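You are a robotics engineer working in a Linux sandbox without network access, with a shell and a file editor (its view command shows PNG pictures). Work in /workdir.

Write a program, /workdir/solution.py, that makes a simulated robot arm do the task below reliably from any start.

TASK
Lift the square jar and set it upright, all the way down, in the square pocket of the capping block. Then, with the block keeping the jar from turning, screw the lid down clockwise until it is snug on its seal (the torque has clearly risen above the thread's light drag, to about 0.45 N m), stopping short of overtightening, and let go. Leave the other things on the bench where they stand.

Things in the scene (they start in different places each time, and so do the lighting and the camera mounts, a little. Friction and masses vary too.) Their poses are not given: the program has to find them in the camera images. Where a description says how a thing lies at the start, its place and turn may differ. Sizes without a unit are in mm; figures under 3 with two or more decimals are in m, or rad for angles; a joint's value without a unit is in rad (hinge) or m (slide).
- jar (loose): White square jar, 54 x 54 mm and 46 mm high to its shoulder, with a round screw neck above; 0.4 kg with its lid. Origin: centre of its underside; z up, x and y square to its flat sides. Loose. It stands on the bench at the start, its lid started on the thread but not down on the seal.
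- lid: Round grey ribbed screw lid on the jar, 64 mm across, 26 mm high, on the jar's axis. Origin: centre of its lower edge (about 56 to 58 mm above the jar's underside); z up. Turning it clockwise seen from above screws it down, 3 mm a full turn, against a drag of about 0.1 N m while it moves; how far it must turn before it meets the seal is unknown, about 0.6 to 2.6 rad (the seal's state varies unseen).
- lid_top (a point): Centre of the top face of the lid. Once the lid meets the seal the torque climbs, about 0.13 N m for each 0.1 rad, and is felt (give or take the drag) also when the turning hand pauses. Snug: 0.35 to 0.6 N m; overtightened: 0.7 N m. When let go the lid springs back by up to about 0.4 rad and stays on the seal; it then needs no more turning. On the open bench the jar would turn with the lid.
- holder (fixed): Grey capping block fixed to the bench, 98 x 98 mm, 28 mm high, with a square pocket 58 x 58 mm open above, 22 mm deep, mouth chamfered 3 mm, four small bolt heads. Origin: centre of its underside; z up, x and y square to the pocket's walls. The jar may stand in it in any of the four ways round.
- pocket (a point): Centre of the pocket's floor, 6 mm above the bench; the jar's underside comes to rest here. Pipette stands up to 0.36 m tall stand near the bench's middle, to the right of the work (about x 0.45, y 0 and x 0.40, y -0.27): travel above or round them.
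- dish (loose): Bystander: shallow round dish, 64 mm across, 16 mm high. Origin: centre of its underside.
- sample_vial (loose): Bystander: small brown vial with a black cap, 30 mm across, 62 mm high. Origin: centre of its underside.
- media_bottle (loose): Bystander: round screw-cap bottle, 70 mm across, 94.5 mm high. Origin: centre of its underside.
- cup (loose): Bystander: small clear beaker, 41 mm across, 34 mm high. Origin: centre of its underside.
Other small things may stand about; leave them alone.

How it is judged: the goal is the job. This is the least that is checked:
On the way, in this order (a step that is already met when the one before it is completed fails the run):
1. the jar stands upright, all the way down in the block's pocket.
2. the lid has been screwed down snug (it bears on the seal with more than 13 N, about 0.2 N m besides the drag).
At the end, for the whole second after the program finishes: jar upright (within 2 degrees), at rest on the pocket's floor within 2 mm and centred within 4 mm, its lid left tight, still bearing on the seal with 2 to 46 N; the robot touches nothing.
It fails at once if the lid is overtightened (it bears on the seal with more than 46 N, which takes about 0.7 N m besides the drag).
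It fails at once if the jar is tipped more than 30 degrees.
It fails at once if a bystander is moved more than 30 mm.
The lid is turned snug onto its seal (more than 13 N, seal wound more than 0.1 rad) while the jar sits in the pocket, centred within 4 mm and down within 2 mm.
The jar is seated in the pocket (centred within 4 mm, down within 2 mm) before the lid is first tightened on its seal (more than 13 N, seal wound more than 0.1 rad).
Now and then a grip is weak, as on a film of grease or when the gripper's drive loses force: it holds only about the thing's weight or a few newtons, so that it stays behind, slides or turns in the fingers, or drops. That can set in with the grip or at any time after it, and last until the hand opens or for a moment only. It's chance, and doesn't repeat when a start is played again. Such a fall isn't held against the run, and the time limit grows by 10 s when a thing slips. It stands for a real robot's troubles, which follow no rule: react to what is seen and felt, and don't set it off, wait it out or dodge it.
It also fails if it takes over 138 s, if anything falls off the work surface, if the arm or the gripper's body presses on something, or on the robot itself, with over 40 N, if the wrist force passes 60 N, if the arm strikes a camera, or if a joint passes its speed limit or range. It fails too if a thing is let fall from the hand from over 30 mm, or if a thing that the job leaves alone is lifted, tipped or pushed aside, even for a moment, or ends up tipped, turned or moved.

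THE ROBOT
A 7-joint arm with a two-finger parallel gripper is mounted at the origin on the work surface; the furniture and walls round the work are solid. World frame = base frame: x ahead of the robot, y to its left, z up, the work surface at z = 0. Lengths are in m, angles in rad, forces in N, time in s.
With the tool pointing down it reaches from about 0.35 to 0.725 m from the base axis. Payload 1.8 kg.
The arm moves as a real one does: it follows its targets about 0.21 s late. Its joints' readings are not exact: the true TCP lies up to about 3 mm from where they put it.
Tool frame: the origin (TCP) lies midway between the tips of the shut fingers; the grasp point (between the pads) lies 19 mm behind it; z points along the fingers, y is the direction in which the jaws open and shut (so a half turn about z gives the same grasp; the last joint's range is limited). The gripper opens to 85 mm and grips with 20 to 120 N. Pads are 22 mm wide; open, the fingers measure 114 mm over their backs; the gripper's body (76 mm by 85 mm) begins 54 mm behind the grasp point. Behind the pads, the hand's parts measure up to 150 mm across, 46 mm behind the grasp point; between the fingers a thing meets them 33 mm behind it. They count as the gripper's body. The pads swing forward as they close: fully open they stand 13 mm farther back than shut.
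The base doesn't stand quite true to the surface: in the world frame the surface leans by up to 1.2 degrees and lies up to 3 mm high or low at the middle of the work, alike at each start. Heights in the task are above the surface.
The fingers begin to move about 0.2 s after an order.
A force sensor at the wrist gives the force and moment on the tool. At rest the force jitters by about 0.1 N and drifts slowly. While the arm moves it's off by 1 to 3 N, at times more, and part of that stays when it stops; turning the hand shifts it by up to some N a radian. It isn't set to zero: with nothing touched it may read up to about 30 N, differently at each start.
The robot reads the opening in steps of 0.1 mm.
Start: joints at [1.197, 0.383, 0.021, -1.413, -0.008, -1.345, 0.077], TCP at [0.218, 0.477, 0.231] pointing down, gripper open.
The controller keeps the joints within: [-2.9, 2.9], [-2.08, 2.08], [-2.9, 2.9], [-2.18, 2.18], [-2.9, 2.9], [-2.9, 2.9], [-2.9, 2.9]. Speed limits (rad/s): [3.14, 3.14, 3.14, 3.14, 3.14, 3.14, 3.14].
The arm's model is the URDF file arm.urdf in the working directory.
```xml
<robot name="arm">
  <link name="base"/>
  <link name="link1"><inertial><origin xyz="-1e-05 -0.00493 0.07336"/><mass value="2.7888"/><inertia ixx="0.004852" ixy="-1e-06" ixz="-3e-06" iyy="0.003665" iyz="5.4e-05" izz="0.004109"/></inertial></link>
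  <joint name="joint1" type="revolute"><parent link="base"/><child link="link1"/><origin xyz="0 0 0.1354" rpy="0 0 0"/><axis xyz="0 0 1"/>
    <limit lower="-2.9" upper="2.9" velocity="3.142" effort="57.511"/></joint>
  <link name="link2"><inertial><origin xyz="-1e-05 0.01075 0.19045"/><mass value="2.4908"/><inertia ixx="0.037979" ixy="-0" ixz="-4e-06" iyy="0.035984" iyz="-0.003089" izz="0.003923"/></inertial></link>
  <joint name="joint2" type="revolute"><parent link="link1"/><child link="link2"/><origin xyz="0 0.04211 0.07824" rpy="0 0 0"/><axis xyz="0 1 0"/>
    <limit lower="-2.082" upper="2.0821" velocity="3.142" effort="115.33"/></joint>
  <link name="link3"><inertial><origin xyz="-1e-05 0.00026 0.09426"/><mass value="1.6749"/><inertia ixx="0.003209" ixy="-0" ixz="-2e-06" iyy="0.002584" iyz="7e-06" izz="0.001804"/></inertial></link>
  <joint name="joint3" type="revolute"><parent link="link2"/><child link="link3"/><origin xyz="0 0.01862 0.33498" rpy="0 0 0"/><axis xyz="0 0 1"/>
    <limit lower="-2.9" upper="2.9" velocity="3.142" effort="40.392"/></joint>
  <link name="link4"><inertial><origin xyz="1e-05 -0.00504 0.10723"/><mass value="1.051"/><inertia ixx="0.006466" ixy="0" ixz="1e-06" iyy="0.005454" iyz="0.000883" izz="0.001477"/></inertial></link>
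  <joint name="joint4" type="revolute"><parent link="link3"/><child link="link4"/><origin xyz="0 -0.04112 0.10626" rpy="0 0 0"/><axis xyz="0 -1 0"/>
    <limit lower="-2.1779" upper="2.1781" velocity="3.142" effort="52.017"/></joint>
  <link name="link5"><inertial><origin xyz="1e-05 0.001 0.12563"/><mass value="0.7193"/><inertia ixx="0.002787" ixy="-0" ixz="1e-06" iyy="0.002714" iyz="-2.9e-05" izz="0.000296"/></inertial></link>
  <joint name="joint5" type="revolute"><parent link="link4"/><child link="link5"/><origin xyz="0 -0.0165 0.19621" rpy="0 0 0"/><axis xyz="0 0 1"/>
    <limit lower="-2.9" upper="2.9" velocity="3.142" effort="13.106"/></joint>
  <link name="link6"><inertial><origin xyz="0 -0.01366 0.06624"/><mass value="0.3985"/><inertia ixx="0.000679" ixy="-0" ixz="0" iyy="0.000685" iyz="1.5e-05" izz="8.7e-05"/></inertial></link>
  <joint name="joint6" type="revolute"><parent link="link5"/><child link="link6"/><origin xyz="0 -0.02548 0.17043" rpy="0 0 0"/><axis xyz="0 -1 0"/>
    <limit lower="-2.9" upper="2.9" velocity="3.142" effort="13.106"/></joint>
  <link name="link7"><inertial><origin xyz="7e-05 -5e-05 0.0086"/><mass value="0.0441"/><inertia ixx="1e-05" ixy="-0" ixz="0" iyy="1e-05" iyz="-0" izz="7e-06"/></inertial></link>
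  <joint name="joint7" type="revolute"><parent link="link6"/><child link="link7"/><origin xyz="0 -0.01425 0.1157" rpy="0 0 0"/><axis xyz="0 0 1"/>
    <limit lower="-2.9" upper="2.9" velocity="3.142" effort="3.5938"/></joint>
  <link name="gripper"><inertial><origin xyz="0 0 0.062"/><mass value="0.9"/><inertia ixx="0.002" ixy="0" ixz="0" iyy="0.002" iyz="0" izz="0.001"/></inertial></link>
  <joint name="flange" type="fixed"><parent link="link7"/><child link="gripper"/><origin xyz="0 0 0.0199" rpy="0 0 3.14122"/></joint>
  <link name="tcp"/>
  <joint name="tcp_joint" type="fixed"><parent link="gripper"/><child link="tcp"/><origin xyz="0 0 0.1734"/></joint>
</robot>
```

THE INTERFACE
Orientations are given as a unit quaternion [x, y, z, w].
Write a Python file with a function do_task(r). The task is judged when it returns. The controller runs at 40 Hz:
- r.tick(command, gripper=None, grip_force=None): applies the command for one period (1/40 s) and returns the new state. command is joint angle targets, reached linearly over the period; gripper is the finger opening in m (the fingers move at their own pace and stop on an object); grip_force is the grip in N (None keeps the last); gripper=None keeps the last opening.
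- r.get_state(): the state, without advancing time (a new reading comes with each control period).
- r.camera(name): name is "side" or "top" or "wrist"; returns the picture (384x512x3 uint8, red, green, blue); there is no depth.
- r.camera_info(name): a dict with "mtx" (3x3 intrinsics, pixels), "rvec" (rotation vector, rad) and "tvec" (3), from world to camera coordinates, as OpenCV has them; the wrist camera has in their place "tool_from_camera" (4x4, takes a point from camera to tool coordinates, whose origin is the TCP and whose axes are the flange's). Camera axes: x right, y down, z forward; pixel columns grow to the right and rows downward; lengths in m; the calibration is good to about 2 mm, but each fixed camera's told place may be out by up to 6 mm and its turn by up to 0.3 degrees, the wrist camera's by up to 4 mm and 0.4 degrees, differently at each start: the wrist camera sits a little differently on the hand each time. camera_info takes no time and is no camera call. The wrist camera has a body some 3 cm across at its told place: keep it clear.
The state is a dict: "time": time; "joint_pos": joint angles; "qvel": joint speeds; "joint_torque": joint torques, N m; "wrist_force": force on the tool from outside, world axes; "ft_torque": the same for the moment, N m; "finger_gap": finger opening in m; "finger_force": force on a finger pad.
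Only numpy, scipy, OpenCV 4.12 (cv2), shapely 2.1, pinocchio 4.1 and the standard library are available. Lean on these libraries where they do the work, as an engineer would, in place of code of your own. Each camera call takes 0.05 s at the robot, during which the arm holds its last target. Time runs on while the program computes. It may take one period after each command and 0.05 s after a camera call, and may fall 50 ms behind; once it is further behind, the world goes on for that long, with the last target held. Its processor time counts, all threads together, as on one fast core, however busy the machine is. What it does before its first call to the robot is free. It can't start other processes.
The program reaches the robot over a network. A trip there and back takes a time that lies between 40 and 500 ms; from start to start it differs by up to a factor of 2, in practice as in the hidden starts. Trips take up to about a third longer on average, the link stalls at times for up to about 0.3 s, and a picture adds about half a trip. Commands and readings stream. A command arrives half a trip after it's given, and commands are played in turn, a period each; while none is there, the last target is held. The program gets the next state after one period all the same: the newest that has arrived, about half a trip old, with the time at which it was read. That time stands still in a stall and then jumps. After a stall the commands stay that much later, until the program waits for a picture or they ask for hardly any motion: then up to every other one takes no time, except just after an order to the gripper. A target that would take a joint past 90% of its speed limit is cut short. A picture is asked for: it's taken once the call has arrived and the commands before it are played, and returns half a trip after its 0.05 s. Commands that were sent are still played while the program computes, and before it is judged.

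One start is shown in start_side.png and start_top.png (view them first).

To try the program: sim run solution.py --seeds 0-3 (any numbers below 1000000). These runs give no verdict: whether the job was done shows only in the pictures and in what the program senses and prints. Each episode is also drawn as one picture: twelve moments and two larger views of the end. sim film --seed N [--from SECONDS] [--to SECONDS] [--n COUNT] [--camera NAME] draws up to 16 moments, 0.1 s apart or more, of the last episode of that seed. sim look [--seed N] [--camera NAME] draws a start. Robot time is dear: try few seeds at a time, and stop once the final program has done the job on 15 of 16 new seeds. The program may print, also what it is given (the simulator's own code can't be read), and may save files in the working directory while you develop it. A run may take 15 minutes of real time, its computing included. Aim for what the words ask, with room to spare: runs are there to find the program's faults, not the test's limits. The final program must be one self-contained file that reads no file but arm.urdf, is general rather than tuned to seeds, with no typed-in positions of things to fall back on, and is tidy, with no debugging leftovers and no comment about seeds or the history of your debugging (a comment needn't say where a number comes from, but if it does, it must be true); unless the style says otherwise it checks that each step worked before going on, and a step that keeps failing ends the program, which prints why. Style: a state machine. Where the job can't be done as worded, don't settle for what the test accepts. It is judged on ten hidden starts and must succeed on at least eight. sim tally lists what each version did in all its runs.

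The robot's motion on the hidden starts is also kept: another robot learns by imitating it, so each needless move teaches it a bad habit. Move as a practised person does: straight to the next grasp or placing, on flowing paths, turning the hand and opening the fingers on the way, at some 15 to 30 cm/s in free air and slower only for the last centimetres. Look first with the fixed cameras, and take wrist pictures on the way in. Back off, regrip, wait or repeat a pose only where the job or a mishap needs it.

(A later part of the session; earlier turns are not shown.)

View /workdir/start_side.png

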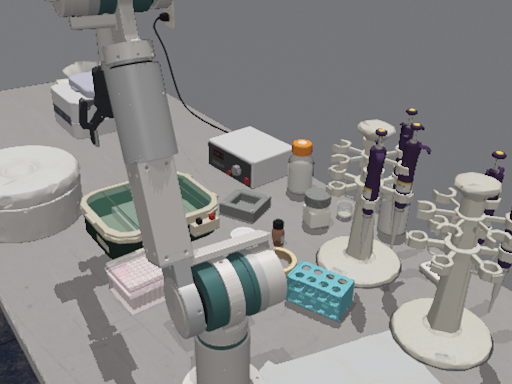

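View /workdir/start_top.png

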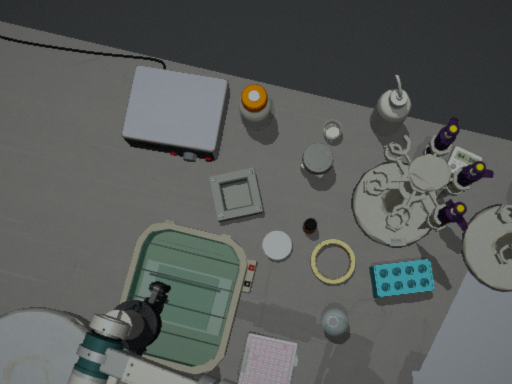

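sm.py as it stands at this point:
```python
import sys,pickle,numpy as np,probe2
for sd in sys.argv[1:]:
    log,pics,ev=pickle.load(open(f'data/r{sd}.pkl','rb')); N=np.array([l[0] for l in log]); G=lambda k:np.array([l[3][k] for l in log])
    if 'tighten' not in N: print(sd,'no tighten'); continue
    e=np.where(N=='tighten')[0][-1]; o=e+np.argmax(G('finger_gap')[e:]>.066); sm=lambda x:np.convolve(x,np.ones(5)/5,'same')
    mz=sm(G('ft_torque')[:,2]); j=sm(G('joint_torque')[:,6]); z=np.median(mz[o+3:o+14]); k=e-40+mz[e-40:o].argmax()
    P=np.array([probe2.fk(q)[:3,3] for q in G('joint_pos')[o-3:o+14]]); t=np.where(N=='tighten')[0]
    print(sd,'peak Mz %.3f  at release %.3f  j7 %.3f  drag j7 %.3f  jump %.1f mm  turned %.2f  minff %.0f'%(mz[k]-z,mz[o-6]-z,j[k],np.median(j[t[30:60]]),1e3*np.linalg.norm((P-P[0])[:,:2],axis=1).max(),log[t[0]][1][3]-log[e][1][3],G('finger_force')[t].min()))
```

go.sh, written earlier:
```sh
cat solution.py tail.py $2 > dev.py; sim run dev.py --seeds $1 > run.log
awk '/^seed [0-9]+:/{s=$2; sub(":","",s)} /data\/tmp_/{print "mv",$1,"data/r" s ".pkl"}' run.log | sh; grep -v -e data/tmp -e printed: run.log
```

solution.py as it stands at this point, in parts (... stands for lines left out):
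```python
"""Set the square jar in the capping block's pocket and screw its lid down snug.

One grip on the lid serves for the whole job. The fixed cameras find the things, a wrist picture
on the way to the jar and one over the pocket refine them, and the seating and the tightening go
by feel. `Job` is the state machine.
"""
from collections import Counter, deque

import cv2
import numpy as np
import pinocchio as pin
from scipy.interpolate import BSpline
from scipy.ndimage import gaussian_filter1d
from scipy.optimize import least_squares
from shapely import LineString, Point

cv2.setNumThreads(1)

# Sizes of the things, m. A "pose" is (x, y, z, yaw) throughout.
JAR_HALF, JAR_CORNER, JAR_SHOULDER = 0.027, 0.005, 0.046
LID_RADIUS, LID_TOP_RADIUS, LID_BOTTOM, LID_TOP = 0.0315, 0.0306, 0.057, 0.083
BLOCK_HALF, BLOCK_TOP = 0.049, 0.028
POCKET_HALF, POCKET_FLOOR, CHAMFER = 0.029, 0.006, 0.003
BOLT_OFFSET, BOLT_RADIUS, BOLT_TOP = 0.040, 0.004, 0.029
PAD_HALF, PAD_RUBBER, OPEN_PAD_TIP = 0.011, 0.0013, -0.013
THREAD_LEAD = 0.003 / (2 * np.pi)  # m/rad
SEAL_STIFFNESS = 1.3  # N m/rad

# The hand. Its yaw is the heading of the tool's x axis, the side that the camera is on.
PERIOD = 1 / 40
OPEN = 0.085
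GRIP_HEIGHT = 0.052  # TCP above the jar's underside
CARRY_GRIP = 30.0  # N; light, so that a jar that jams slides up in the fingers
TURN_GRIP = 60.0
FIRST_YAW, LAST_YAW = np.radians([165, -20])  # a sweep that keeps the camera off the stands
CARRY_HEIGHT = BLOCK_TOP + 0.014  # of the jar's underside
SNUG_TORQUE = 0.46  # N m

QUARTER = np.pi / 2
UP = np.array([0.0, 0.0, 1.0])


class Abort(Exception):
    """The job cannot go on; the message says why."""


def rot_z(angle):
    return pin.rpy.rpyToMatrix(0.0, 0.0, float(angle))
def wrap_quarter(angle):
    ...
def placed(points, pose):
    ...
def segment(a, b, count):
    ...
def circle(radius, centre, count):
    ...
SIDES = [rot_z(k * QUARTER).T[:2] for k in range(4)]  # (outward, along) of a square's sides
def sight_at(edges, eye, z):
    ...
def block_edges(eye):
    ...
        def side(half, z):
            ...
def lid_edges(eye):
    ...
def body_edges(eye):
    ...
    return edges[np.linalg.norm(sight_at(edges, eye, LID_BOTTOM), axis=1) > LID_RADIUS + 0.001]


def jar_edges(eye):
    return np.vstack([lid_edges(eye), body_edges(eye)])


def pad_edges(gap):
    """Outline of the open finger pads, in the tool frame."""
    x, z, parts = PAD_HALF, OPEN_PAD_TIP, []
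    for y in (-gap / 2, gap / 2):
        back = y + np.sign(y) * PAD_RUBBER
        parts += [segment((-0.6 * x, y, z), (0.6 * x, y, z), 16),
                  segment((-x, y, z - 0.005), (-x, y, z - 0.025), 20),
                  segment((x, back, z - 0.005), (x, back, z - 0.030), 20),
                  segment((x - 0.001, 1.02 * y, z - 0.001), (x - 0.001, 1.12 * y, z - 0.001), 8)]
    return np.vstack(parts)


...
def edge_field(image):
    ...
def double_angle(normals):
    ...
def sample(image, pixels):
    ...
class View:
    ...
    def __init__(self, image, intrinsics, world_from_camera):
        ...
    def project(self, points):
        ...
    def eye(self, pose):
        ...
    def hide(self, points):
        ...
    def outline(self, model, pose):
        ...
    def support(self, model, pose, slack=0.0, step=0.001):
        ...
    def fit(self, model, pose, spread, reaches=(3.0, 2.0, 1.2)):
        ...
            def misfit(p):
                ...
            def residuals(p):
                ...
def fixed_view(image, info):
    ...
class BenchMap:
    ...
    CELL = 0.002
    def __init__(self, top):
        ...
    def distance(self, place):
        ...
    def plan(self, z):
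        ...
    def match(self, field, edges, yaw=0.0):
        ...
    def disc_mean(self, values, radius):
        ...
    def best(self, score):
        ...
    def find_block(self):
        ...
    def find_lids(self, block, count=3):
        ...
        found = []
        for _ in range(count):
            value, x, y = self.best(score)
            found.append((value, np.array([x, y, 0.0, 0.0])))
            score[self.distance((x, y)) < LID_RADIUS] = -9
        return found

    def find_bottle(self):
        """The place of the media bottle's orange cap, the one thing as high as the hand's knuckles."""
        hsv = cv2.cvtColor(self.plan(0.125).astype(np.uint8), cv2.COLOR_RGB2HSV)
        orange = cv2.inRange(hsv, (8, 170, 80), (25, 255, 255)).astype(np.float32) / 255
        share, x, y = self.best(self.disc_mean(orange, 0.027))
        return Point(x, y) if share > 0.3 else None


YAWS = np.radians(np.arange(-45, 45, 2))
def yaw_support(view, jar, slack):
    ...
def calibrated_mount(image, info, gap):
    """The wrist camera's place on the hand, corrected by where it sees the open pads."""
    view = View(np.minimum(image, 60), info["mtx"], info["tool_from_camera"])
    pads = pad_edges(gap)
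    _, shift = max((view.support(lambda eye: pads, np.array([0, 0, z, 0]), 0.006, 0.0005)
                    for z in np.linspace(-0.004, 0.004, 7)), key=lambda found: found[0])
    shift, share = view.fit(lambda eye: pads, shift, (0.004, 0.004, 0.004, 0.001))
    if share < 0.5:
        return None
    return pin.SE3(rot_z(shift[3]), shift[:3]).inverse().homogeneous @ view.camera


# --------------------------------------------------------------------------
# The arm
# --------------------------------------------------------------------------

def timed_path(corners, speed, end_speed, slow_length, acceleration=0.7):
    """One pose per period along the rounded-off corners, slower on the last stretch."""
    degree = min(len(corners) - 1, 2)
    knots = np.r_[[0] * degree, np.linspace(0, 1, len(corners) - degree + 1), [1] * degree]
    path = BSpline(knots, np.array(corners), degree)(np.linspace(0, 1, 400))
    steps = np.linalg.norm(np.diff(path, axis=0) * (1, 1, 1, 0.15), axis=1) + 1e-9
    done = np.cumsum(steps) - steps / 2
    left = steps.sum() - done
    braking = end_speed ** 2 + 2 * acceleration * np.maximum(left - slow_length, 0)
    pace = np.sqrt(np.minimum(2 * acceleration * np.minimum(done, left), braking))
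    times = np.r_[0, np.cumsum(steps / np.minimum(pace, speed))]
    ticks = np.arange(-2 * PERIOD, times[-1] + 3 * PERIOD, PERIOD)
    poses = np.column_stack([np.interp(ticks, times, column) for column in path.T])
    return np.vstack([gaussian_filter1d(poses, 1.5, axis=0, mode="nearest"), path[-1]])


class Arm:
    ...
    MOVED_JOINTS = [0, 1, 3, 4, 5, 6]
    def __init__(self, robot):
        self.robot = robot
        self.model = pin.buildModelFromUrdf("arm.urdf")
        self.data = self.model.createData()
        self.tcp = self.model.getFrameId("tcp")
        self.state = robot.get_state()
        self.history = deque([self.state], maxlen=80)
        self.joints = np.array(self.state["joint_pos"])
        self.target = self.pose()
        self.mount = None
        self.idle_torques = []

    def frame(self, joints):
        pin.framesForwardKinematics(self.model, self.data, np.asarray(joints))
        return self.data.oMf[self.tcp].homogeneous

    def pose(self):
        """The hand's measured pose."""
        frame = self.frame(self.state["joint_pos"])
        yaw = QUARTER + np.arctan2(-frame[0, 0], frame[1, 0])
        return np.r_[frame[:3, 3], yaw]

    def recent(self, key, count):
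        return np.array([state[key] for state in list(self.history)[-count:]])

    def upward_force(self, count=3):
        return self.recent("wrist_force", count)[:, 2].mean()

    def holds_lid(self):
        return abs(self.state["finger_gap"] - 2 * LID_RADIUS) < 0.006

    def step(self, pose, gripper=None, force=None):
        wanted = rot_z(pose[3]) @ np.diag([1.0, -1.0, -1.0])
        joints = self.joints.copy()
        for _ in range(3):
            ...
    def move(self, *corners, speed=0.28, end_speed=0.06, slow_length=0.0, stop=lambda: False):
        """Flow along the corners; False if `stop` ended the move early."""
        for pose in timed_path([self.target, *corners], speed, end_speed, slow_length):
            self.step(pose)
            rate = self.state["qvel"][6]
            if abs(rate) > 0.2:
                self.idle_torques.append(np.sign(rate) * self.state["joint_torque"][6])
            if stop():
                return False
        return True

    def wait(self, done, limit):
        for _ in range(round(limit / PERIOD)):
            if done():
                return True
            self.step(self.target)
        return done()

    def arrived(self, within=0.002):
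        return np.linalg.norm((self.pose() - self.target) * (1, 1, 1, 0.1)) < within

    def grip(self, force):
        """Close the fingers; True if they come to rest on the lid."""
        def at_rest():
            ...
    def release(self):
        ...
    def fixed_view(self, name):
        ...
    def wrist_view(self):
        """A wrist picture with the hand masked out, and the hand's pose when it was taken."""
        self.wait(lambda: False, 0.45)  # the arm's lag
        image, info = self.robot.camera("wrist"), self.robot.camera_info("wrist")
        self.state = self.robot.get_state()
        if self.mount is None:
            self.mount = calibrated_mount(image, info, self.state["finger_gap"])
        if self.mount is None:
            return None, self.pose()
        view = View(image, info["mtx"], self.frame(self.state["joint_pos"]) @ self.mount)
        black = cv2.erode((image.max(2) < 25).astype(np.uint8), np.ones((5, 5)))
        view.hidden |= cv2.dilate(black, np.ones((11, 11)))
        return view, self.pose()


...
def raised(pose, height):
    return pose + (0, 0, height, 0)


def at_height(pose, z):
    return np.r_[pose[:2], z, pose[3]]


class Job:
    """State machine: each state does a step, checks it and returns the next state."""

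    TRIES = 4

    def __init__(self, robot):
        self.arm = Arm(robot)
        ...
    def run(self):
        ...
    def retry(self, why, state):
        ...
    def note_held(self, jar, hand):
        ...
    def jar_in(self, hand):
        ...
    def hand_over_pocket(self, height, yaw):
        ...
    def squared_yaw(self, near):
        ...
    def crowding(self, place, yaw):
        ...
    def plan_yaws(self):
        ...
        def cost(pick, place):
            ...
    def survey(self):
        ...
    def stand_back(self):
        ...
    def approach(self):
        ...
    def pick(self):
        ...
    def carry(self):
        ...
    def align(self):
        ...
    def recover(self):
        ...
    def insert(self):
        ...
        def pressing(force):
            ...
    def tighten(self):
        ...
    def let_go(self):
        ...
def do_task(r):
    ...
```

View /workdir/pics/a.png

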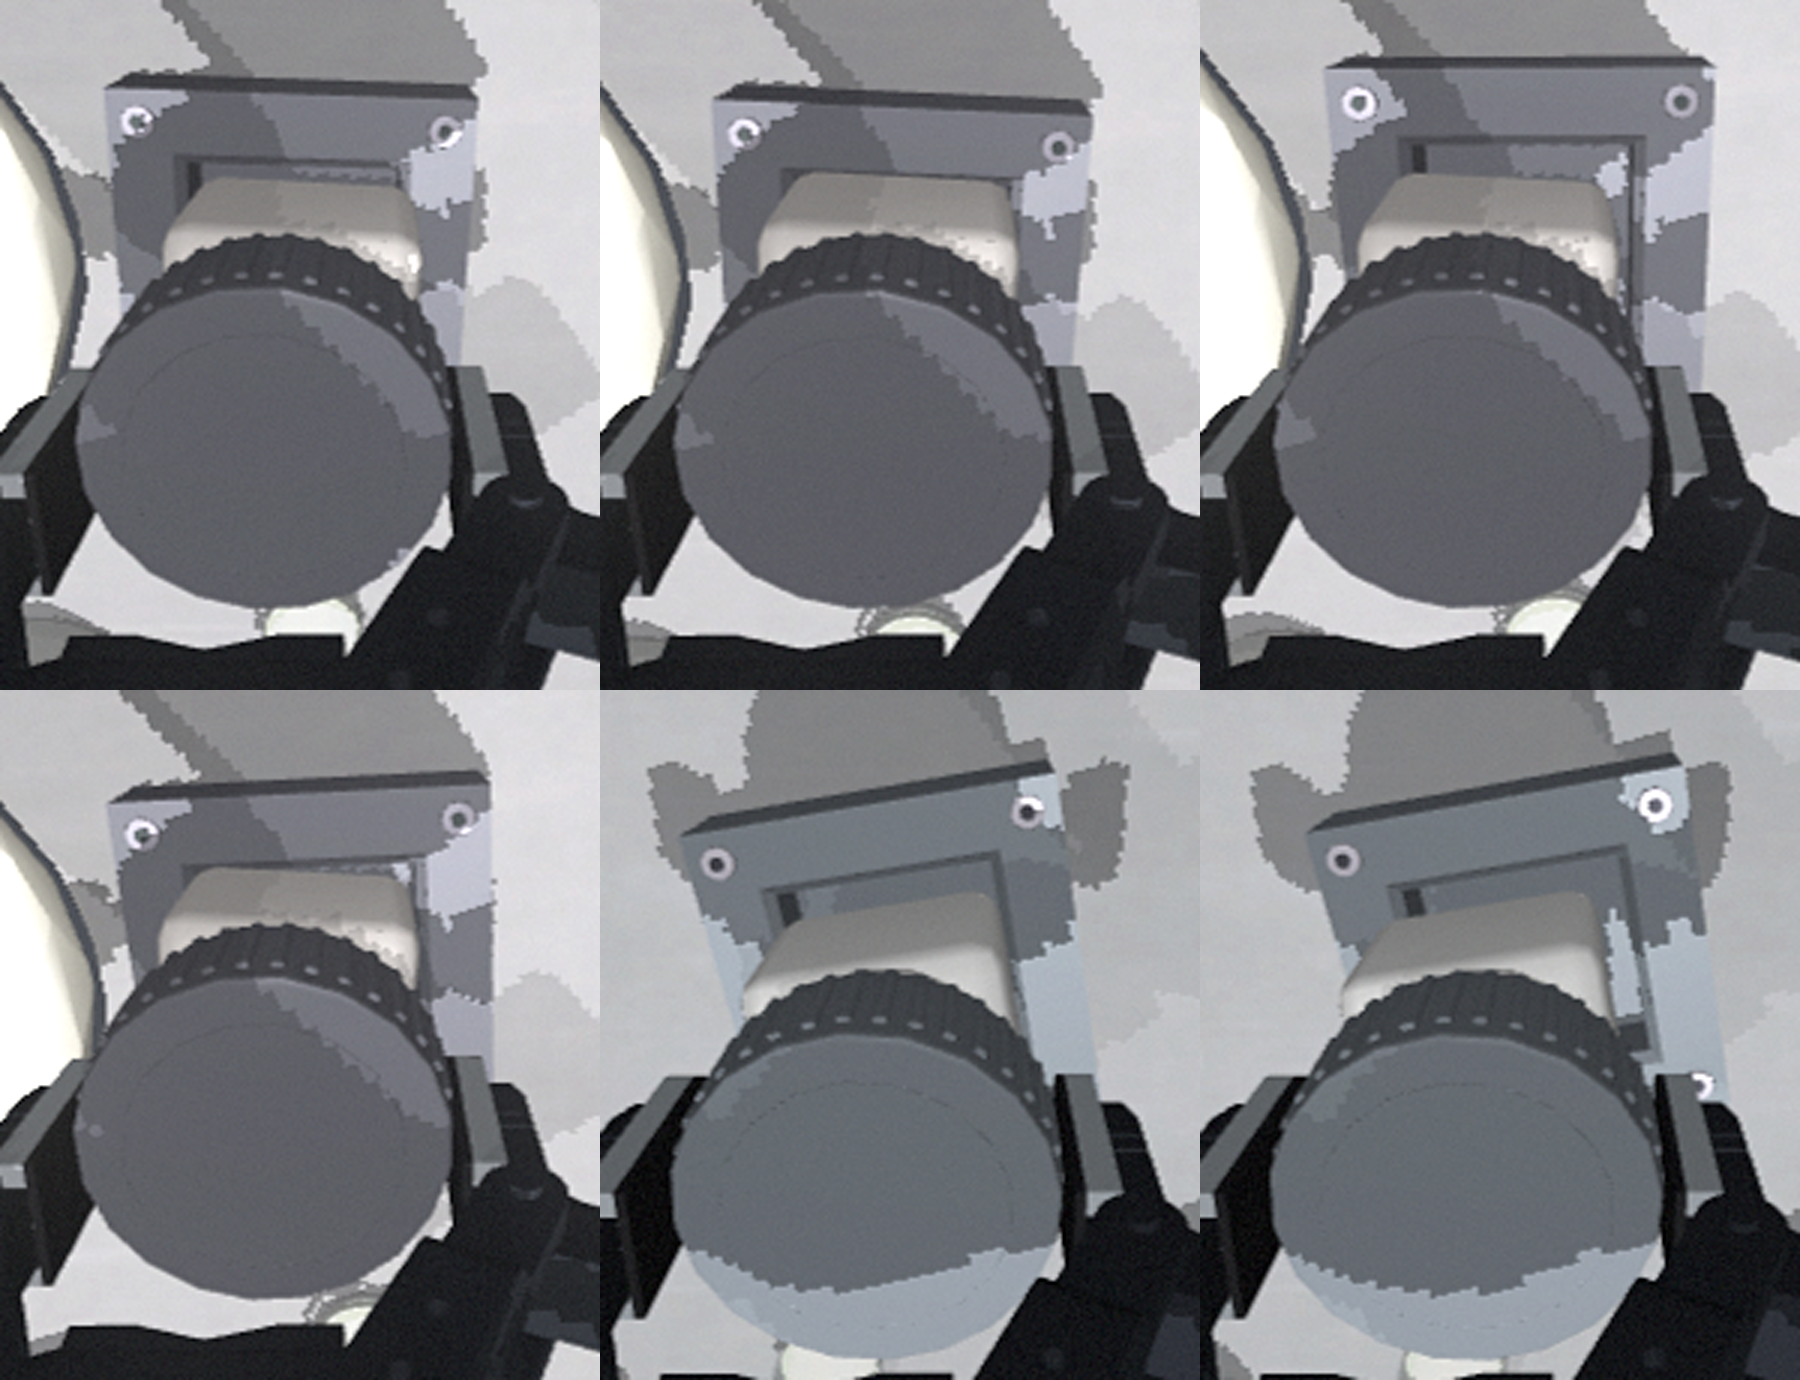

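```bash
cd /workdir; cat > t5.py <<'E'
from solution import *
import pickle,probe2
np.set_printoptions(precision=1,suppress=True,linewidth=220)
for s in (2,3):
  d=pickle.load(open(f'data/w{s}.pkl','rb')); L=d['log']; 
  for w in d['w'][:3]:
    t=w[2]['time']; g=[l[1] for l in L if l[2]['time']<t][-1]
    print(' '.join('%.2f:%.1f'%(l[2]['time']-t,1e3*(probe2.fk(l[2]['joint_pos'])[1,3]-g[1])) for l in L[::2] if -.75<l[2]['time']-t<.4))
ims=[]
for s in (0,2,4,6):
    d=pickle.load(open(f'data/s{s}.pkl','rb')); v=fixed_view(d['top'],d['top_i']); row=[]
    for z in (.17,.28):
        X,Y=np.meshgrid(np.arange(.7,.3,-.001),np.arange(.2,-.2,-.001),indexing='ij'); im=np.clip(sample(v.image,v.project(np.dstack([X,Y,0*X+z])))*1.3,0,255).astype('u1')
        cv2.circle(im,(200,250),100,(255,0,0)); row.append(im)
    ims.append(np.vstack(row))
cv2.imwrite('pics/a.png',np.hstack(ims)[...,::-1])
E
python3 t5.py; sim film --seed 4 --from 8 --to 17 --n 6 --camera side
```

View /workdir/pics/a.png

```text
-0.65:-0.5 -0.62:-0.7 -0.57:-0.5 -0.52:-0.0 -0.45:0.2 0.05:0.5 0.10:0.6 0.15:0.8 0.20:0.4 0.25:0.2 0.30:0.3 0.35:0.3 0.40:0.2
-0.62:-3.5 -0.57:-2.6 -0.52:-1.4 -0.47:-0.7 0.03:1.3 0.06:1.2 0.11:0.2 0.15:-0.1 0.15:-0.1 0.20:-0.0 0.25:-0.0 0.38:-0.3
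-0.73:2.4 -0.68:1.2 -0.62:-0.1 -0.58:-0.5 -0.53:-0.8 0.02:1.0 0.08:0.8 0.12:0.4 0.16:0.6 0.17:0.7 0.22:1.0 0.27:0.7 0.33:0.4 0.38:0.4
-0.72:-0.4 -0.67:-0.4 -0.62:-0.2 -0.57:-0.2 -0.53:0.0 0.03:0.3 0.12:0.7 0.17:0.5 0.20:0.3 0.25:0.2 0.33:0.3 0.38:0.2
-0.74:3.6 -0.69:-0.3 -0.64:-0.1 -0.60:-0.0 -0.55:-0.7 -0.50:-0.7 0.03:0.9 0.08:0.6 0.12:0.5 0.18:0.2 0.23:0.1 0.29:0.1 0.34:-0.0 0.39:-0.1
-0.66:-1.9 -0.62:-1.2 -0.62:-1.2 -0.59:-0.7 0.05:0.6 0.10:0.4 0.12:0.3 0.12:0.3 0.17:0.2 0.22:0.2 0.36:0.1 0.38:0.1
picture: /workdir/pics/part_0_4.png
```

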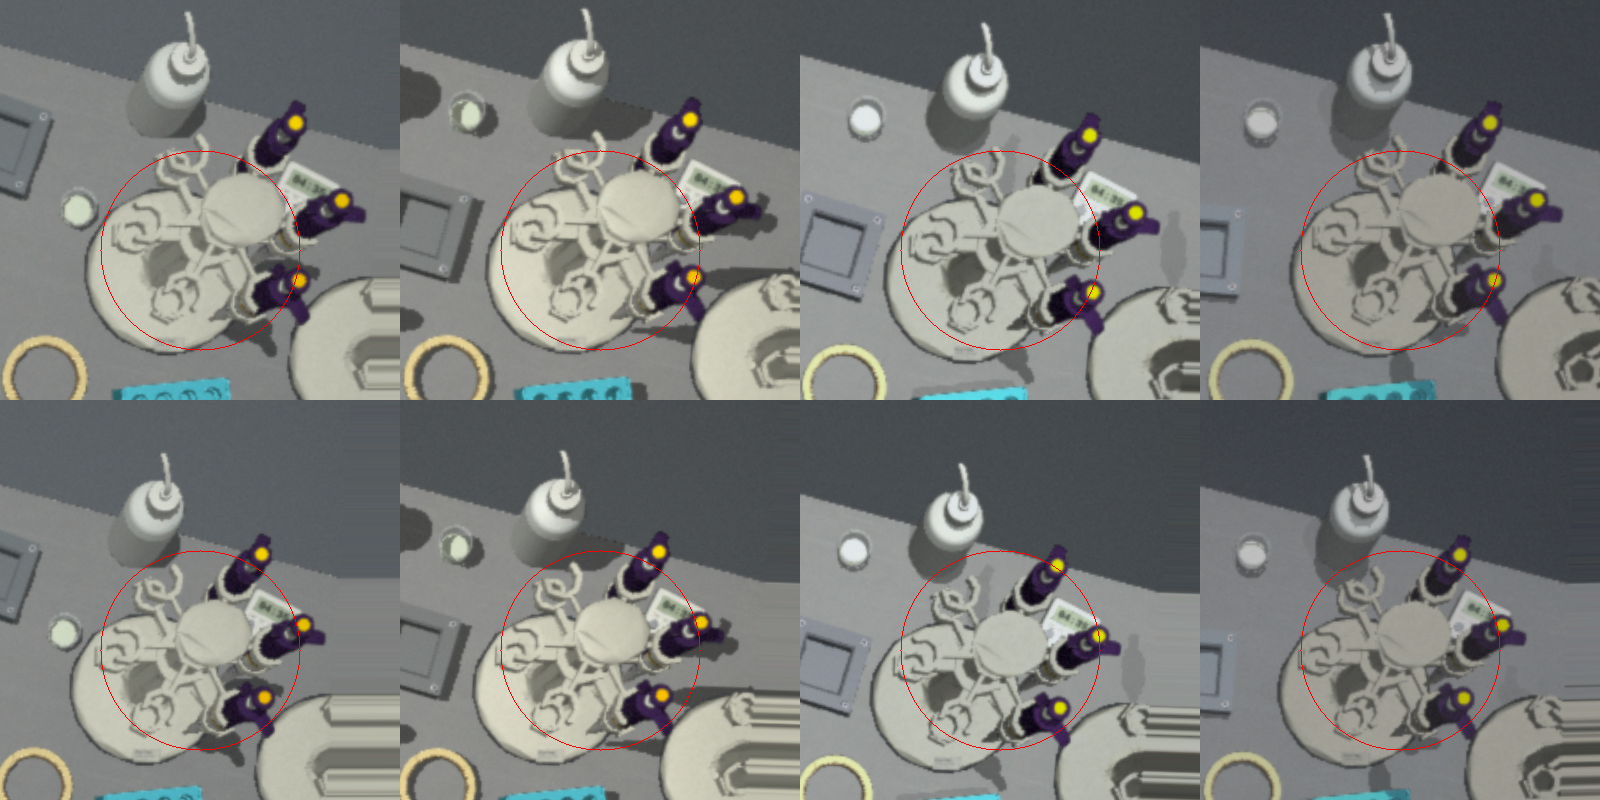

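```bash
cd /workdir; python3 - <<'E'
s=open('solution.py').read()
def rep(a,b):
    global s
    assert a in s,a
    s=s.replace(a,b)
rep("from shapely import LineString, Point\n","")
rep("import pinocchio as pin\n","import pinocchio as pin\nimport shapely\n")
a=s.index("CARRY_GRIP = 30"); b=s.index("QUARTER = np.pi / 2")
s=s[:a]+'''CARRY_GRIP, TURN_GRIP = 40.0, 60.0  # N
FIRST_YAW, LAST_YAW = np.radians([165, -30])  # the widest sweep for screwing
CAMERA = shapely.LineString([(0, 0), (0.083, 0.021)]).buffer(0.02)  # outlines in the tool frame
KNUCKLES = shapely.box(-0.02, -0.075, 0.02, 0.075)
HAND = shapely.union_all([CAMERA, KNUCKLES, shapely.Point(0, 0).buffer(0.043)])

# Circles to keep out of, margin included. The nearer pipette stand's arms are higher than the
# knuckles are while the jar is seated, so only the camera has to mind them during the screwing.
STAND, STAND_RADIUS = np.array([0.45, 0.0]), 0.104
BOTTLE_RADIUS = 0.04

LOOKOUT_HEIGHT, LOOKOUT_SETBACK = 0.17, 0.06  # of the TCP, for the picture of the jar
CARRY_HEIGHT, HOVER_HEIGHT = 0.056, 0.037  # of the jar's underside
MOST_TURN = 3.2  # rad of the hand, from the start to snug
SNUG_TORQUE = 0.45  # N m
DRIVE_LOSS = 1.11  # the last joint's torque per N m on the tool

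'''+s[b:]
rep('''        return Point(x, y) if share > 0.3 else None''','''        return np.array([[x, y]] if share > 0.3 else []).reshape(-1, 2)''')
rep('''    def find_bottle(self):
        """The place of the media bottle's orange cap, the one thing as high as the hand's knuckles."""''','''    def find_bottles(self):
        """The place, if any, of the media bottle's orange cap, which is as high as the knuckles."""''')
rep("np.arange(-2 * PERIOD, times[-1] + 3 * PERIOD, PERIOD)","np.arange(-3 * PERIOD, times[-1] + 4 * PERIOD, PERIOD)")
rep("poses, 1.5, axis=0","poses, 2.5, axis=0")
rep("acceleration=0.7","acceleration=0.6")
rep("self.idle_torques = []","self.idle_torques = [0.1]  # the last joint's own friction, gathered in free air")
rep("abs(rate) > 0.2","abs(rate) > 0.1")
rep('''    def pose(self):
        """The hand's measured pose."""
        frame = self.frame(self.state["joint_pos"])''','''    def pose(self, state=None):
        """The hand's measured pose, now or in an earlier state."""
        frame = self.frame((state or self.state)["joint_pos"])''')
a=s.index("    def arrived("); b=s.index("    def grip(")
s=s[:a]+s[b:]
rep('''        self.state = self.robot.get_state()
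        if self.mount''','''        self.state = self.robot.get_state()
        self.history.append(self.state)
        if self.mount''')
rep('''def pad_edges(''','''def jar_hull():
    """Points just outside the jar and its lid."""
    lid = [circle(LID_RADIUS + 0.002, z * UP, 24)[:, :3] for z in (LID_BOTTOM, LID_TOP)]
    body = [(JAR_HALF + 0.001) * (out + along) + z * UP
            for out, along in SIDES for z in (0, JAR_SHOULDER)]
    return np.vstack(lid + body)


def pad_edges(''')
s=s[:s.index("class Job:")]+'''def intrusion(outline, poses, centre, radius):
    """How far the outline reaches into the circle at each of the hand's poses."""
    dx, dy = np.moveaxis(centre - poses[..., :2], -1, 0)
    cos, sin = np.cos(poses[..., 3]), np.sin(poses[..., 3])
    in_tool = shapely.points(np.stack([cos * dx + sin * dy, sin * dx - cos * dy], -1))
    return np.maximum(radius - shapely.distance(outline, in_tool), 0)


def sweep(pose):
    """The pose at every yaw that the hand may take."""
    return np.linspace(np.r_[pose[:3], FIRST_YAW], np.r_[pose[:3], LAST_YAW], 66)


class Job:
    """State machine: each state does a step, checks it and returns the next state.

    survey > approach > pick > carry > align > insert > tighten > let_go;
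    stand_back, recover and regrip are entered only after a setback.
    """

    TRIES = 5

    def __init__(self, robot):
        self.arm = Arm(robot)
        self.home = self.arm.target.copy()
        self.block = self.jar = self.bottles = None
        self.yaw_votes = None  # from the fixed cameras, until the wrist camera has seen the jar
        self.held = None  # the jar's pose relative to the hand's
        self.place_yaw = FIRST_YAW
        self.free_force = 0.0  # the wrist's upward force with nothing bearing on the hand
        self.turn_left = MOST_TURN
        self.setbacks = Counter()

    def run(self):
        state = self.survey
        while state:
            state = state()

    def retry(self, why, state):
        print(f"{self.arm.state['time']:.1f} s: {why}")
        self.setbacks[why] += 1
        if self.setbacks[why] >= self.TRIES:
            raise Abort(f"{why}, {self.TRIES} times")
        return state

    # Geometry

    def note_held(self, jar, hand):
        self.held = np.r_[(jar - hand)[:3] @ rot_z(hand[3]), jar[3] - hand[3]]

    def jar_in(self, hand):
        return np.r_[placed(self.held[:3], hand), hand[3] + self.held[3]]

    def jar_height(self, hand):
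        return self.jar_in(hand)[2] - self.block[2]

    def hand_over_pocket(self, height, yaw):
        """The hand's pose that has the held jar on the pocket's axis, `height` above the bench."""
        return np.r_[self.block[:3] + height * UP - rot_z(yaw) @ self.held[:3], yaw]

    def squared_yaw(self, near):
        """The hand's yaw nearest to `near` that has the held jar square with the pocket."""
        yaw = near + wrap_quarter(self.block[3] - self.held[3] - near)
        return yaw if yaw < FIRST_YAW + 0.2 else yaw - QUARTER

    def plan_yaws(self):
        """Yaws for picking and placing: clear of tall things, little turning, room left to screw."""
        place = np.tile(sweep(self.block), (3, 1))
        pick = np.tile(self.jar, (len(place), 1))
        twist = (self.block[3] - self.jar[3]) % QUARTER
        pick[:, 3] = place[:, 3] - twist - QUARTER * np.repeat([-1, 0, 1], len(place) // 3)
        route = np.linspace(pick, place, 6)
        crowding = intrusion(HAND, route, STAND, STAND_RADIUS).max(0)
        for bottle in self.bottles:
            crowding += intrusion(KNUCKLES, pick, bottle, BOTTLE_RADIUS)
        cost = (np.abs(pick[:, 3] - self.arm.target[3]) + 1.2 * np.abs(place - pick)[:, 3]
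                + 2.5 * (FIRST_YAW - place[:, 3]) + 1000 * crowding)
        best = np.where((LAST_YAW <= pick[:, 3]) & (pick[:, 3] <= FIRST_YAW), cost, np.inf).argmin()
        return pick[best, 3], place[best, 3]

    def way_up(self, z):
        """Corners that take the open hand up to z, turning first if it is under the stand's arms."""
        here, poses = self.arm.target, sweep(self.arm.target)
        if not intrusion(HAND, here, STAND, STAND_RADIUS):
            return [at_height(here, z)]
        cost = 1000 * intrusion(HAND, poses, STAND, STAND_RADIUS) + np.abs(poses[:, 3] - here[3])
        clear = poses[cost.argmin()]
        return [clear, raised(clear, 0.015), at_height(clear, z)]

    # States

    def survey(self):
        """Find the block, the jar and the bottle with the fixed cameras."""
        top, side = self.arm.fixed_view("top"), self.arm.fixed_view("side")
        bench = BenchMap(top)
        self.block, self.bottles = bench.find_block(), bench.find_bottles()
        disparity = side.support(block_edges, self.block, 0.024, 0.002)[1] - self.block
        sightings = []
        for score, jar in bench.find_lids(self.block):
            support, from_side = side.support(lid_edges, jar + disparity, 0.008, 0.002)
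            sightings.append((score + support / 200, jar, from_side))
        score, jar, from_side = max(sightings, key=first)
        print("DBG lids", ["%.2f" % s[0] for s in sightings], jar * U, self.block * U, self.bottles * 1e3)
        if score < 0.4:
            return self.retry("the fixed cameras do not show the jar", self.survey)
        self.jar, _ = top.fit(lid_edges, jar, (0.004, 0.004, 1e-4, 1e-3), (1.5, 1.0))
        self.yaw_votes = yaw_support(side, from_side, 0.003) + yaw_support(top, self.jar, 0.001) / 2
        self.jar[3] = YAWS[self.yaw_votes.argmax()]
        return self.approach

    def approach(self):
        """Come in towards the jar and measure it from where the wrist camera sees its body."""
        yaw, _ = self.plan_yaws()
        lookout = np.r_[self.jar[:2] + LOOKOUT_SETBACK * rot_z(yaw)[:2, 0], LOOKOUT_HEIGHT, yaw]
        climb = self.way_up(LOOKOUT_HEIGHT) if self.arm.target[2] < LOOKOUT_HEIGHT else []
        self.arm.move(*climb, lookout)
        view, _ = self.arm.wrist_view()
        if view is None:
            return self.retry("the wrist camera does not show the fingers", self.stand_back)
        self.free_force = self.arm.upward_force(1)
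        first_sight = self.yaw_votes is not None
        on_block = np.linalg.norm((self.jar - self.block)[:2]) < 0.09
        _, jar = max((view.support(lid_edges, at_height(self.jar, self.block[2] + height),
                                   0.021 if first_sight else 0.06, 0.0015)
                      for height in ((0.003, BLOCK_TOP) if on_block else (0.0,))), key=first)
        jar, share = view.fit(lid_edges, jar, (0.004, 0.004, 0.01 if on_block else 0.002, 0.02))
        if share < 0.55:
            return self.retry("the jar is not where it was expected", self.stand_back)
        votes = yaw_support(view, jar, 0.001)
        if first_sight:
            top_camera_error = (jar - self.jar)[:2]
            self.block[:2] += top_camera_error
            self.bottles += top_camera_error
            votes, self.yaw_votes = votes + self.yaw_votes, None
        print("DBG look", (np.r_[jar[:3], YAWS[votes.argmax()]] - self.jar) * U, "%.2f" % share)
        self.jar = np.r_[jar[:3], YAWS[votes.argmax()]]
        return self.pick

    def pick(self):
        """Swoop down on the lid and grip it."""
        yaw, self.place_yaw = self.plan_yaws()
        print("DBG yaws", np.degrees([self.arm.target[3], yaw, self.place_yaw]))
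        grasp = np.r_[self.jar[:3] + GRIP_HEIGHT * UP, yaw]
        self.arm.move(raised(grasp, 0.08), raised(grasp, 0.03), grasp,
                      end_speed=0.1, slow_length=0.02)
        if not self.arm.grip(CARRY_GRIP):
            self.arm.release()
            return self.retry("the fingers missed the lid", self.approach)
        self.note_held(self.jar, self.arm.pose())
        self.held[1] = 0.0  # the jaws centre the lid
        offset = self.jar - self.block
        in_pocket = np.linalg.norm(offset[:2]) < 0.005 and offset[2] < POCKET_FLOOR + 0.005
        return self.insert if in_pocket else self.carry

    def carry(self):
        """Lift the jar and bring it, squared up, down to just over the pocket."""
        start = self.arm.target
        hover = self.hand_over_pocket(HOVER_HEIGHT, self.squared_yaw(self.place_yaw))
        level = hover[2] + CARRY_HEIGHT - HOVER_HEIGHT
        across = [at_height(start + share * (hover - start), level) for share in (0, 0.3, 0.7, 1)]
        if not self.arm.move(*across, raised(hover, 0.008), hover, end_speed=0.05,
                             slow_length=0.015, stop=lambda: not self.arm.holds_lid()):
            return self.recover
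        return self.align

    def align(self):
        """Measure the held jar and the pocket in one wrist picture."""
        view, hand = self.arm.wrist_view()
        if not self.arm.holds_lid():
            return self.recover
        self.free_force = self.arm.upward_force(1)
        expected = self.jar_in(hand)
        _, jar = max((view.support(lid_edges, raised(expected, -slide), 0.006)
                      for slide in np.arange(-0.004, 0.025, 0.003)), key=first)
        jar, lid_share = view.fit(lid_edges, jar, (0.003, 0.003, 0.003, 0.02))
        likely = 20 * np.exp(-0.5 * (wrap_quarter(YAWS - expected[3]) / 0.12) ** 2)
        jar[3] = YAWS[(yaw_support(view, jar, 0.001) + likely).argmax()]
        jar, _ = view.fit(jar_edges, jar, (0.001, 0.001, 0.001, 0.03), (2.0, 1.2))
        view.hide(placed(jar_hull(), jar))
        block, block_share = view.fit(block_edges, view.support(block_edges, self.block, 0.008)[1],
                                      (0.003, 0.003, 0.002, 0.01))
        print("DBG align", np.r_[(jar - expected)[:3], wrap_quarter(jar[3] - expected[3])] * U, "%.2f" % lid_share, (block - self.block) * U, "%.2f" % block_share, block * U, (hand - self.arm.target) * U)
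        if min(lid_share, block_share) < 0.55:
            return self.retry("the jar or the pocket is not clear in the picture", self.carry)
        self.note_held(jar, hand)
        self.block = block
        return self.insert

    def insert(self):
        """Lower the jar until the pocket's floor bears it.

        Readings come late, so the target never goes far below the next level that could stop the
        jar: first the foot of the chamfer, then the floor.
        """
        arm, mouth = self.arm, BLOCK_TOP - CHAMFER
        height, yaw, rate = self.jar_height(arm.target), arm.target[3], 0.0
        if height > mouth:
            yaw = self.squared_yaw(yaw)
        astray = arm.target - self.hand_over_pocket(height, yaw)
        for tick in range(round(10 / PERIOD)):
            reached = self.jar_height(arm.pose())
            if not arm.holds_lid() or reached < POCKET_FLOOR - 0.005:
                break
            if tick > 3 and arm.upward_force() - self.free_force > 7:
                print("DBG seat %.1f" % (reached * 1e3), (arm.pose() - arm.target) * U, self.held * U)
                if reached < POCKET_FLOOR + 0.004:
                    return self.tighten
                return self.retry("the jar caught in the pocket's mouth", self.carry)
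            if reached > mouth - 0.003:
                goal = mouth - 0.007
            else:
                goal = min(POCKET_FLOOR, reached) - 0.003
            lined_up = np.exp(-np.linalg.norm(astray * (1, 1, 1, JAR_HALF)) / 0.002)
            rate = np.clip((height - goal) / 0.25, 0, min(rate + 0.15 * PERIOD, 0.04 * lined_up))
            height -= rate * PERIOD
            astray -= np.clip(astray / 0.12, -1.0, 1.0) * PERIOD
            arm.step(self.hand_over_pocket(height, yaw) + astray)
        return self.recover

    def tighten(self):
        """Turn the lid clockwise until it is snug.

        The torque is the last joint's, since the wrist sensor's zero shifts as the hand turns. The
        target leads the measured yaw by no more than the seal would need to become snug, so a late
        reading cannot overtighten it. The hand gives way sideways and presses lightly down.
        """
        arm = self.arm
        friction = np.median(arm.idle_torques)
        poses = sweep(arm.target)
        last_yaw = poses[intrusion(CAMERA, poses, STAND, STAND_RADIUS) == 0, 3].min(initial=QUARTER)
        yaw, rate, began = arm.target[3], 0.0, arm.pose()[3]
        height = seated = self.jar_height(arm.pose())
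        last_drag, seal_met = began, -np.inf
        arm.step(arm.target, 0.0, TURN_GRIP)
        for _ in range(round(25 / PERIOD)):
            hand = arm.pose()
            torque = (arm.recent("joint_torque", 3)[:, 6].mean() - friction) / DRIVE_LOSS
            if torque > SNUG_TORQUE - 0.045:  # the turn still under way makes up the rest
                return self.let_go
            if torque > 0.06:
                last_drag = hand[3]
            if torque > 0.22:
                seal_met = max(seal_met, hand[3])
            slipping = (last_drag - hand[3] > 0.4 or seal_met - hand[3] > 0.7
                        or arm.recent("finger_force", 10).max() < 15)
            if slipping or hand[3] < last_yaw + 0.02:
                break
            lead = (SNUG_TORQUE + 0.05 - max(torque, 0.13)) / SEAL_STIFFNESS
            room = yaw - max(hand[3] - lead, last_yaw)
            rate = np.clip(room / 0.12, 0, min(rate + 1.5 * PERIOD, 0.6))
            yaw -= rate * PERIOD
            ease = np.clip(0.0002 * (arm.upward_force() - self.free_force - 7), -0.001, 0.002)
            height = max(height + (ease - THREAD_LEAD * rate) * PERIOD, seated - 0.003)
            self.block[:2] += 1.5 * PERIOD * (self.jar_in(hand) - self.block)[:2]
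            arm.step(self.hand_over_pocket(height, yaw))
        self.turn_left -= began - last_drag
        if np.isfinite(seal_met):
            self.turn_left = 0.8
        elif self.turn_left < 0:  # the fingers must have slid unfelt
            self.turn_left = MOST_TURN
        return self.retry("the fingers slip on the lid" if slipping
                          else "the lid is not yet snug at the end of the sweep", self.regrip)

    def let_go(self):
        """Open, check by the wrist sensor how much torque the lid had, and withdraw."""
        arm = self.arm
        print("DBG axis", self.block * U)
        arm.release()
        arm.wait(lambda: arm.state["finger_gap"] > 0.08, 0.5)
        twist = gaussian_filter1d(arm.recent("ft_torque", 60)[:, 2], 1.0, mode="nearest")
        torque = twist.max() - twist[-1]
        if torque < 0.33:
            self.turn_left = 0.8
            return self.retry("the wrist sensor does not confirm a snug lid", self.regrip)
        arm.move(*self.way_up(arm.target[2] + 0.06))
        print(f"Done: the jar is seated and its lid was tightened to {torque:.2f} N m")
        return None

    def regrip(self):
        """Take a fresh hold of the seated jar's lid, turned back as far as the rest may need."""
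        arm = self.arm
        arm.release()
        yaw = min(LAST_YAW + self.turn_left + 0.4, FIRST_YAW)
        self.held = np.array([0.0, 0.0, -GRIP_HEIGHT, 0.0])
        arm.move(self.hand_over_pocket(POCKET_FLOOR, max(yaw, arm.target[3])))
        self.free_force = arm.upward_force(6)
        if arm.grip(TURN_GRIP):
            return self.tighten
        arm.release()
        self.jar = raised(self.block, POCKET_FLOOR)
        return self.retry("the fingers missed the lid", self.approach)

    def recover(self):
        """Open the hand and go back for the jar where it was last held."""
        holding = [state for state in self.arm.history if self.arm.holds_lid(state)]
        self.jar = self.jar_in(self.arm.pose(holding[-1] if holding else None))
        self.arm.release()
        return self.retry("the jar slipped in the fingers", self.approach)

    def stand_back(self):
        """Take the arm out of the fixed cameras' way."""
        self.arm.move(self.home)
        self.arm.settle()
        return self.survey


def do_task(r):
    try:
        Job(r).run()
    except Abort as why:
        print(f"Stopped: {why}")
'''
rep('''    def holds_lid(self):
        return abs(self.state["finger_gap"]''','''    def holds_lid(self, state=None):
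        return abs((state or self.state)["finger_gap"]''')
rep("        self.wait(lambda: False, 0.45)  # the arm's lag\n","        self.settle()\n")
rep('''    def grip(''','''    def settle(self):
        """Let the lagging arm come to rest before a picture."""
        self.wait(lambda: False, 0.4)

    def grip(''')
rep("from collections import Counter, deque\n","from collections import Counter, deque\nfrom operator import itemgetter\n")
rep("key=lambda found: found[0]","key=first")
s=s.replace("key=first","key=SCORE")
rep("UP = np.array([0.0, 0.0, 1.0])\n","UP = np.array([0.0, 0.0, 1.0])\nSCORE = itemgetter(0)\n")
open('solution.py','w').write(s)
E
bash go.sh 4,6,11,15,28,35 | grep -v drawn; python3 sm.py 4 6 11 15 28 35
```

```text
seed 4: ran (25.43 s, 0.48 s of it while the program computed)
  peaks (forces smoothed over 0.04 s; joint_speed as a share of its limit): {'wrist_N': 11.35, 'joint_speed': 0.59}
    DBG lids ['1.00', '0.43', '0.43'] [510. 320.   0.   0.] [482.5 157.   -0.  -17. ] [[642. 286.]]
    DBG look [ 6.9 -5.8 -0.1  0. ] 0.92
    DBG yaws [ 96.  90. 114.]
    DBG align [-1.6  1.4 -2.5 -1.7] 0.82 [-1.2  1.8 -2.7  0.2] 0.91 [488.3 153.   -2.7 -16.8] [-0.1  0.9  0.1  0.1]
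    DBG seat 5.6 [ 0.5 -0.2  2.8  0. ] [   1.7    0.9  -55.3 -132.6]
    DBG axis [488.5 153.8  -2.7 -16.8]
    Done: the jar is seated and its lid was tightened to 0.48 N m
    survey@0.0 approach@0.0 pick@4.7 carry@7.0 align@8.8 insert@9.9 tighten@12.9 let_go@21.2
seed 6: ran (21.37 s, 0.47 s of it while the program computed)
  peaks (forces smoothed over 0.04 s; joint_speed as a share of its limit): {'wrist_N': 10.75, 'joint_speed': 0.47}
    DBG lids ['1.10', '0.61', '0.32'] [482. 400.   0.   0.] [479.7 196.4   0.   -4.8] [[650. 268.]]
    DBG look [-0.3 -0.6  0.5 -2. ] 0.91
    DBG yaws [134.8 132.8 165. ]
    DBG align [-0.3 -0.1 -1.6 -0.3] 0.82 [-2.   1.1 -1.6 -0.5] 0.91 [477.4 196.9  -1.6  -5.3] [-0.4  0.8  0.1  0. ]
    DBG seat 5.8 [0.8 0.  2.7 0. ] [   0.9    0.1  -54.4 -170.1]
    DBG axis [477.9 196.2  -1.6  -5.3]
    Done: the jar is seated and its lid was tightened to 0.49 N m
    survey@0.0 approach@0.0 pick@4.1 carry@6.3 align@8.1 insert@9.1 tighten@11.8 let_go@18.0
seed 11: ran (20.0 s, 0.47 s of it while the program computed)
  peaks (forces smoothed over 0.04 s; joint_speed as a share of its limit): {'wrist_N': 10.6, 'joint_speed': 0.53}
    DBG lids ['1.18', '0.03', '0.05'] [442. 276.   0.   0.] [534.  156.4  -0.  -18.9] [[642. 236.]]
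    DBG look [7.4 1.1 0.4 4. ] 0.90
    DBG yaws [101.9 150.9 165. ]
    DBG align [ 1.  -0.4 -1.4  0.3] 0.88 [-0.3 -2.3 -2.3  0.1] 0.92 [541.1 155.1  -2.3 -18.7] [-0.   0.   0.2  0.1]
    DBG seat 6.1 [ 0.8 -0.1  2.9 -0. ] [   0.4    0.1  -54.3 -183.3]
    DBG axis [541.2 154.6  -2.3 -18.7]
    Done: the jar is seated and its lid was tightened to 0.47 N m
    survey@0.0 approach@0.0 pick@3.7 carry@6.2 align@7.8 insert@8.7 tighten@11.3 let_go@16.5
seed 15: ran (23.49 s, 0.47 s of it while the program computed)
  peaks (forces smoothed over 0.04 s; joint_speed as a share of its limit): {'wrist_N': 10.35, 'joint_speed': 0.48}
    DBG lids ['0.75', '0.91', '0.30'] [586. 310.   0.   0.] [540.4 199.7  -0.  -18.1] [[684. 278.]]
    DBG look [ 2.6 -7.7 -2.2  8. ] 0.96
    DBG yaws [164.1 163.1 150. ]
    DBG align [-2.2  1.  -0.4  0.5] 0.83 [-2.2  1.6 -1.6 -0.1] 0.92 [540.8 193.6  -1.6 -18.2] [-0.   0.3  0.   0. ]
    DBG seat 4.9 [0.6 0.  2.7 0. ] [   2.9    0.2  -53.4 -167.3]
    DBG axis [540.3 193.8  -1.6 -18.2]
    Done: the jar is seated and its lid was tightened to 0.47 N m
    survey@0.0 approach@0.0 pick@4.8 carry@7.1 align@8.7 insert@9.9 tighten@13.0 let_go@20.0
seed 28: ran (22.27 s, 0.53 s of it while the program computed)
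  peaks (forces smoothed over 0.04 s; joint_speed as a share of its limit): {'wrist_N': 9.61, 'joint_speed': 0.57}
    DBG lids ['1.09', '0.41', '0.42'] [446. 374.   0.   0.] [607.6 165.8  -0.  -18.6] [[684. 282.]]
    DBG look [-0.5 -7.5 -1.2  0. ] 0.98
    DBG yaws [160.6 160.6 165. ]
    DBG align [ 2.  -0.7 -0.4  1. ] 0.77 [-0.3 -4.6 -2.7 -0.8] 0.92 [606.8 153.6  -2.7 -19.4] [ 0.5 -1.1  0.4 -0. ]
    DBG seat 26.2 [ 1.1  0.6  7.7 -0.7] [  -1.4    0.1  -53.4 -182.6]
    10.0 s: the jar caught in the pocket's mouth
    DBG align [-0.   0.1  0.2  0.7] 0.79 [-0.4  4.2  0.2  0.3] 0.88 [606.5 157.8  -2.6 -19.1] [-0.2  1.   0.4  0.1]
    DBG seat 4.8 [0.3 0.2 2.7 0. ] [  -1.4    0.1  -53.2 -181.8]
    DBG axis [607.2 155.9  -2.6 -19.1]
    Done: the jar is seated and its lid was tightened to 0.47 N m
    survey@0.0 approach@0.0 pick@3.8 carry@5.9 align@7.8 insert@8.7 carry@10.0 align@10.9 insert@11.8 tighten@14.6 let_go@19.0
seed 35: ran (23.2 s, 0.47 s of it while the program computed)
  peaks (forces smoothed over 0.04 s; joint_speed as a share of its limit): {'wrist_N': 9.41, 'joint_speed': 0.43}
    DBG lids ['1.01', '0.36', '0.42'] [452. 178.   0.   0.] [475.5 321.6   0.   17.9] [[682. 276.]]
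    DBG look [ 0.3 -3.3 -0.7 -4. ] 0.86
    DBG yaws [ 88.1  84.1 165. ]
    DBG align [-1.5  0.2 -1.2  1.3] 0.86 [-0.2 -1.2 -0.9 -0.2] 0.96 [475.5 317.1  -0.9  17.7] [-0.3  0.2  0.3  0. ]
    DBG seat 5.5 [ 0.8 -0.3  2.7  0. ] [   1.9    0.2  -54.  -145.8]
    DBG axis [476.6 318.   -0.9  17.7]
    Done: the jar is seated and its lid was tightened to 0.47 N m
    survey@0.0 approach@0.0 pick@4.3 carry@6.6 align@8.5 insert@9.6 tighten@12.2 let_go@19.5
6 run
4 peak Mz 0.476  at release 0.472  j7 0.623  drag j7 0.240  jump 3.5 mm  turned 2.48  minff 46
6 peak Mz 0.477  at release 0.477  j7 0.629  drag j7 0.238  jump 3.9 mm  turned 1.76  minff 46
11 peak Mz 0.464  at release 0.460  j7 0.619  drag j7 0.248  jump 5.6 mm  turned 1.78  minff 46
15 peak Mz 0.460  at release 0.459  j7 0.621  drag j7 0.243  jump 4.5 mm  turned 2.02  minff 46
28 peak Mz 0.464  at release 0.459  j7 0.613  drag j7 0.250  jump 2.0 mm  turned 1.60  minff 47
35 peak Mz 0.471  at release 0.470  j7 0.624  drag j7 0.240  jump 3.4 mm  turned 2.12  minff 46
```

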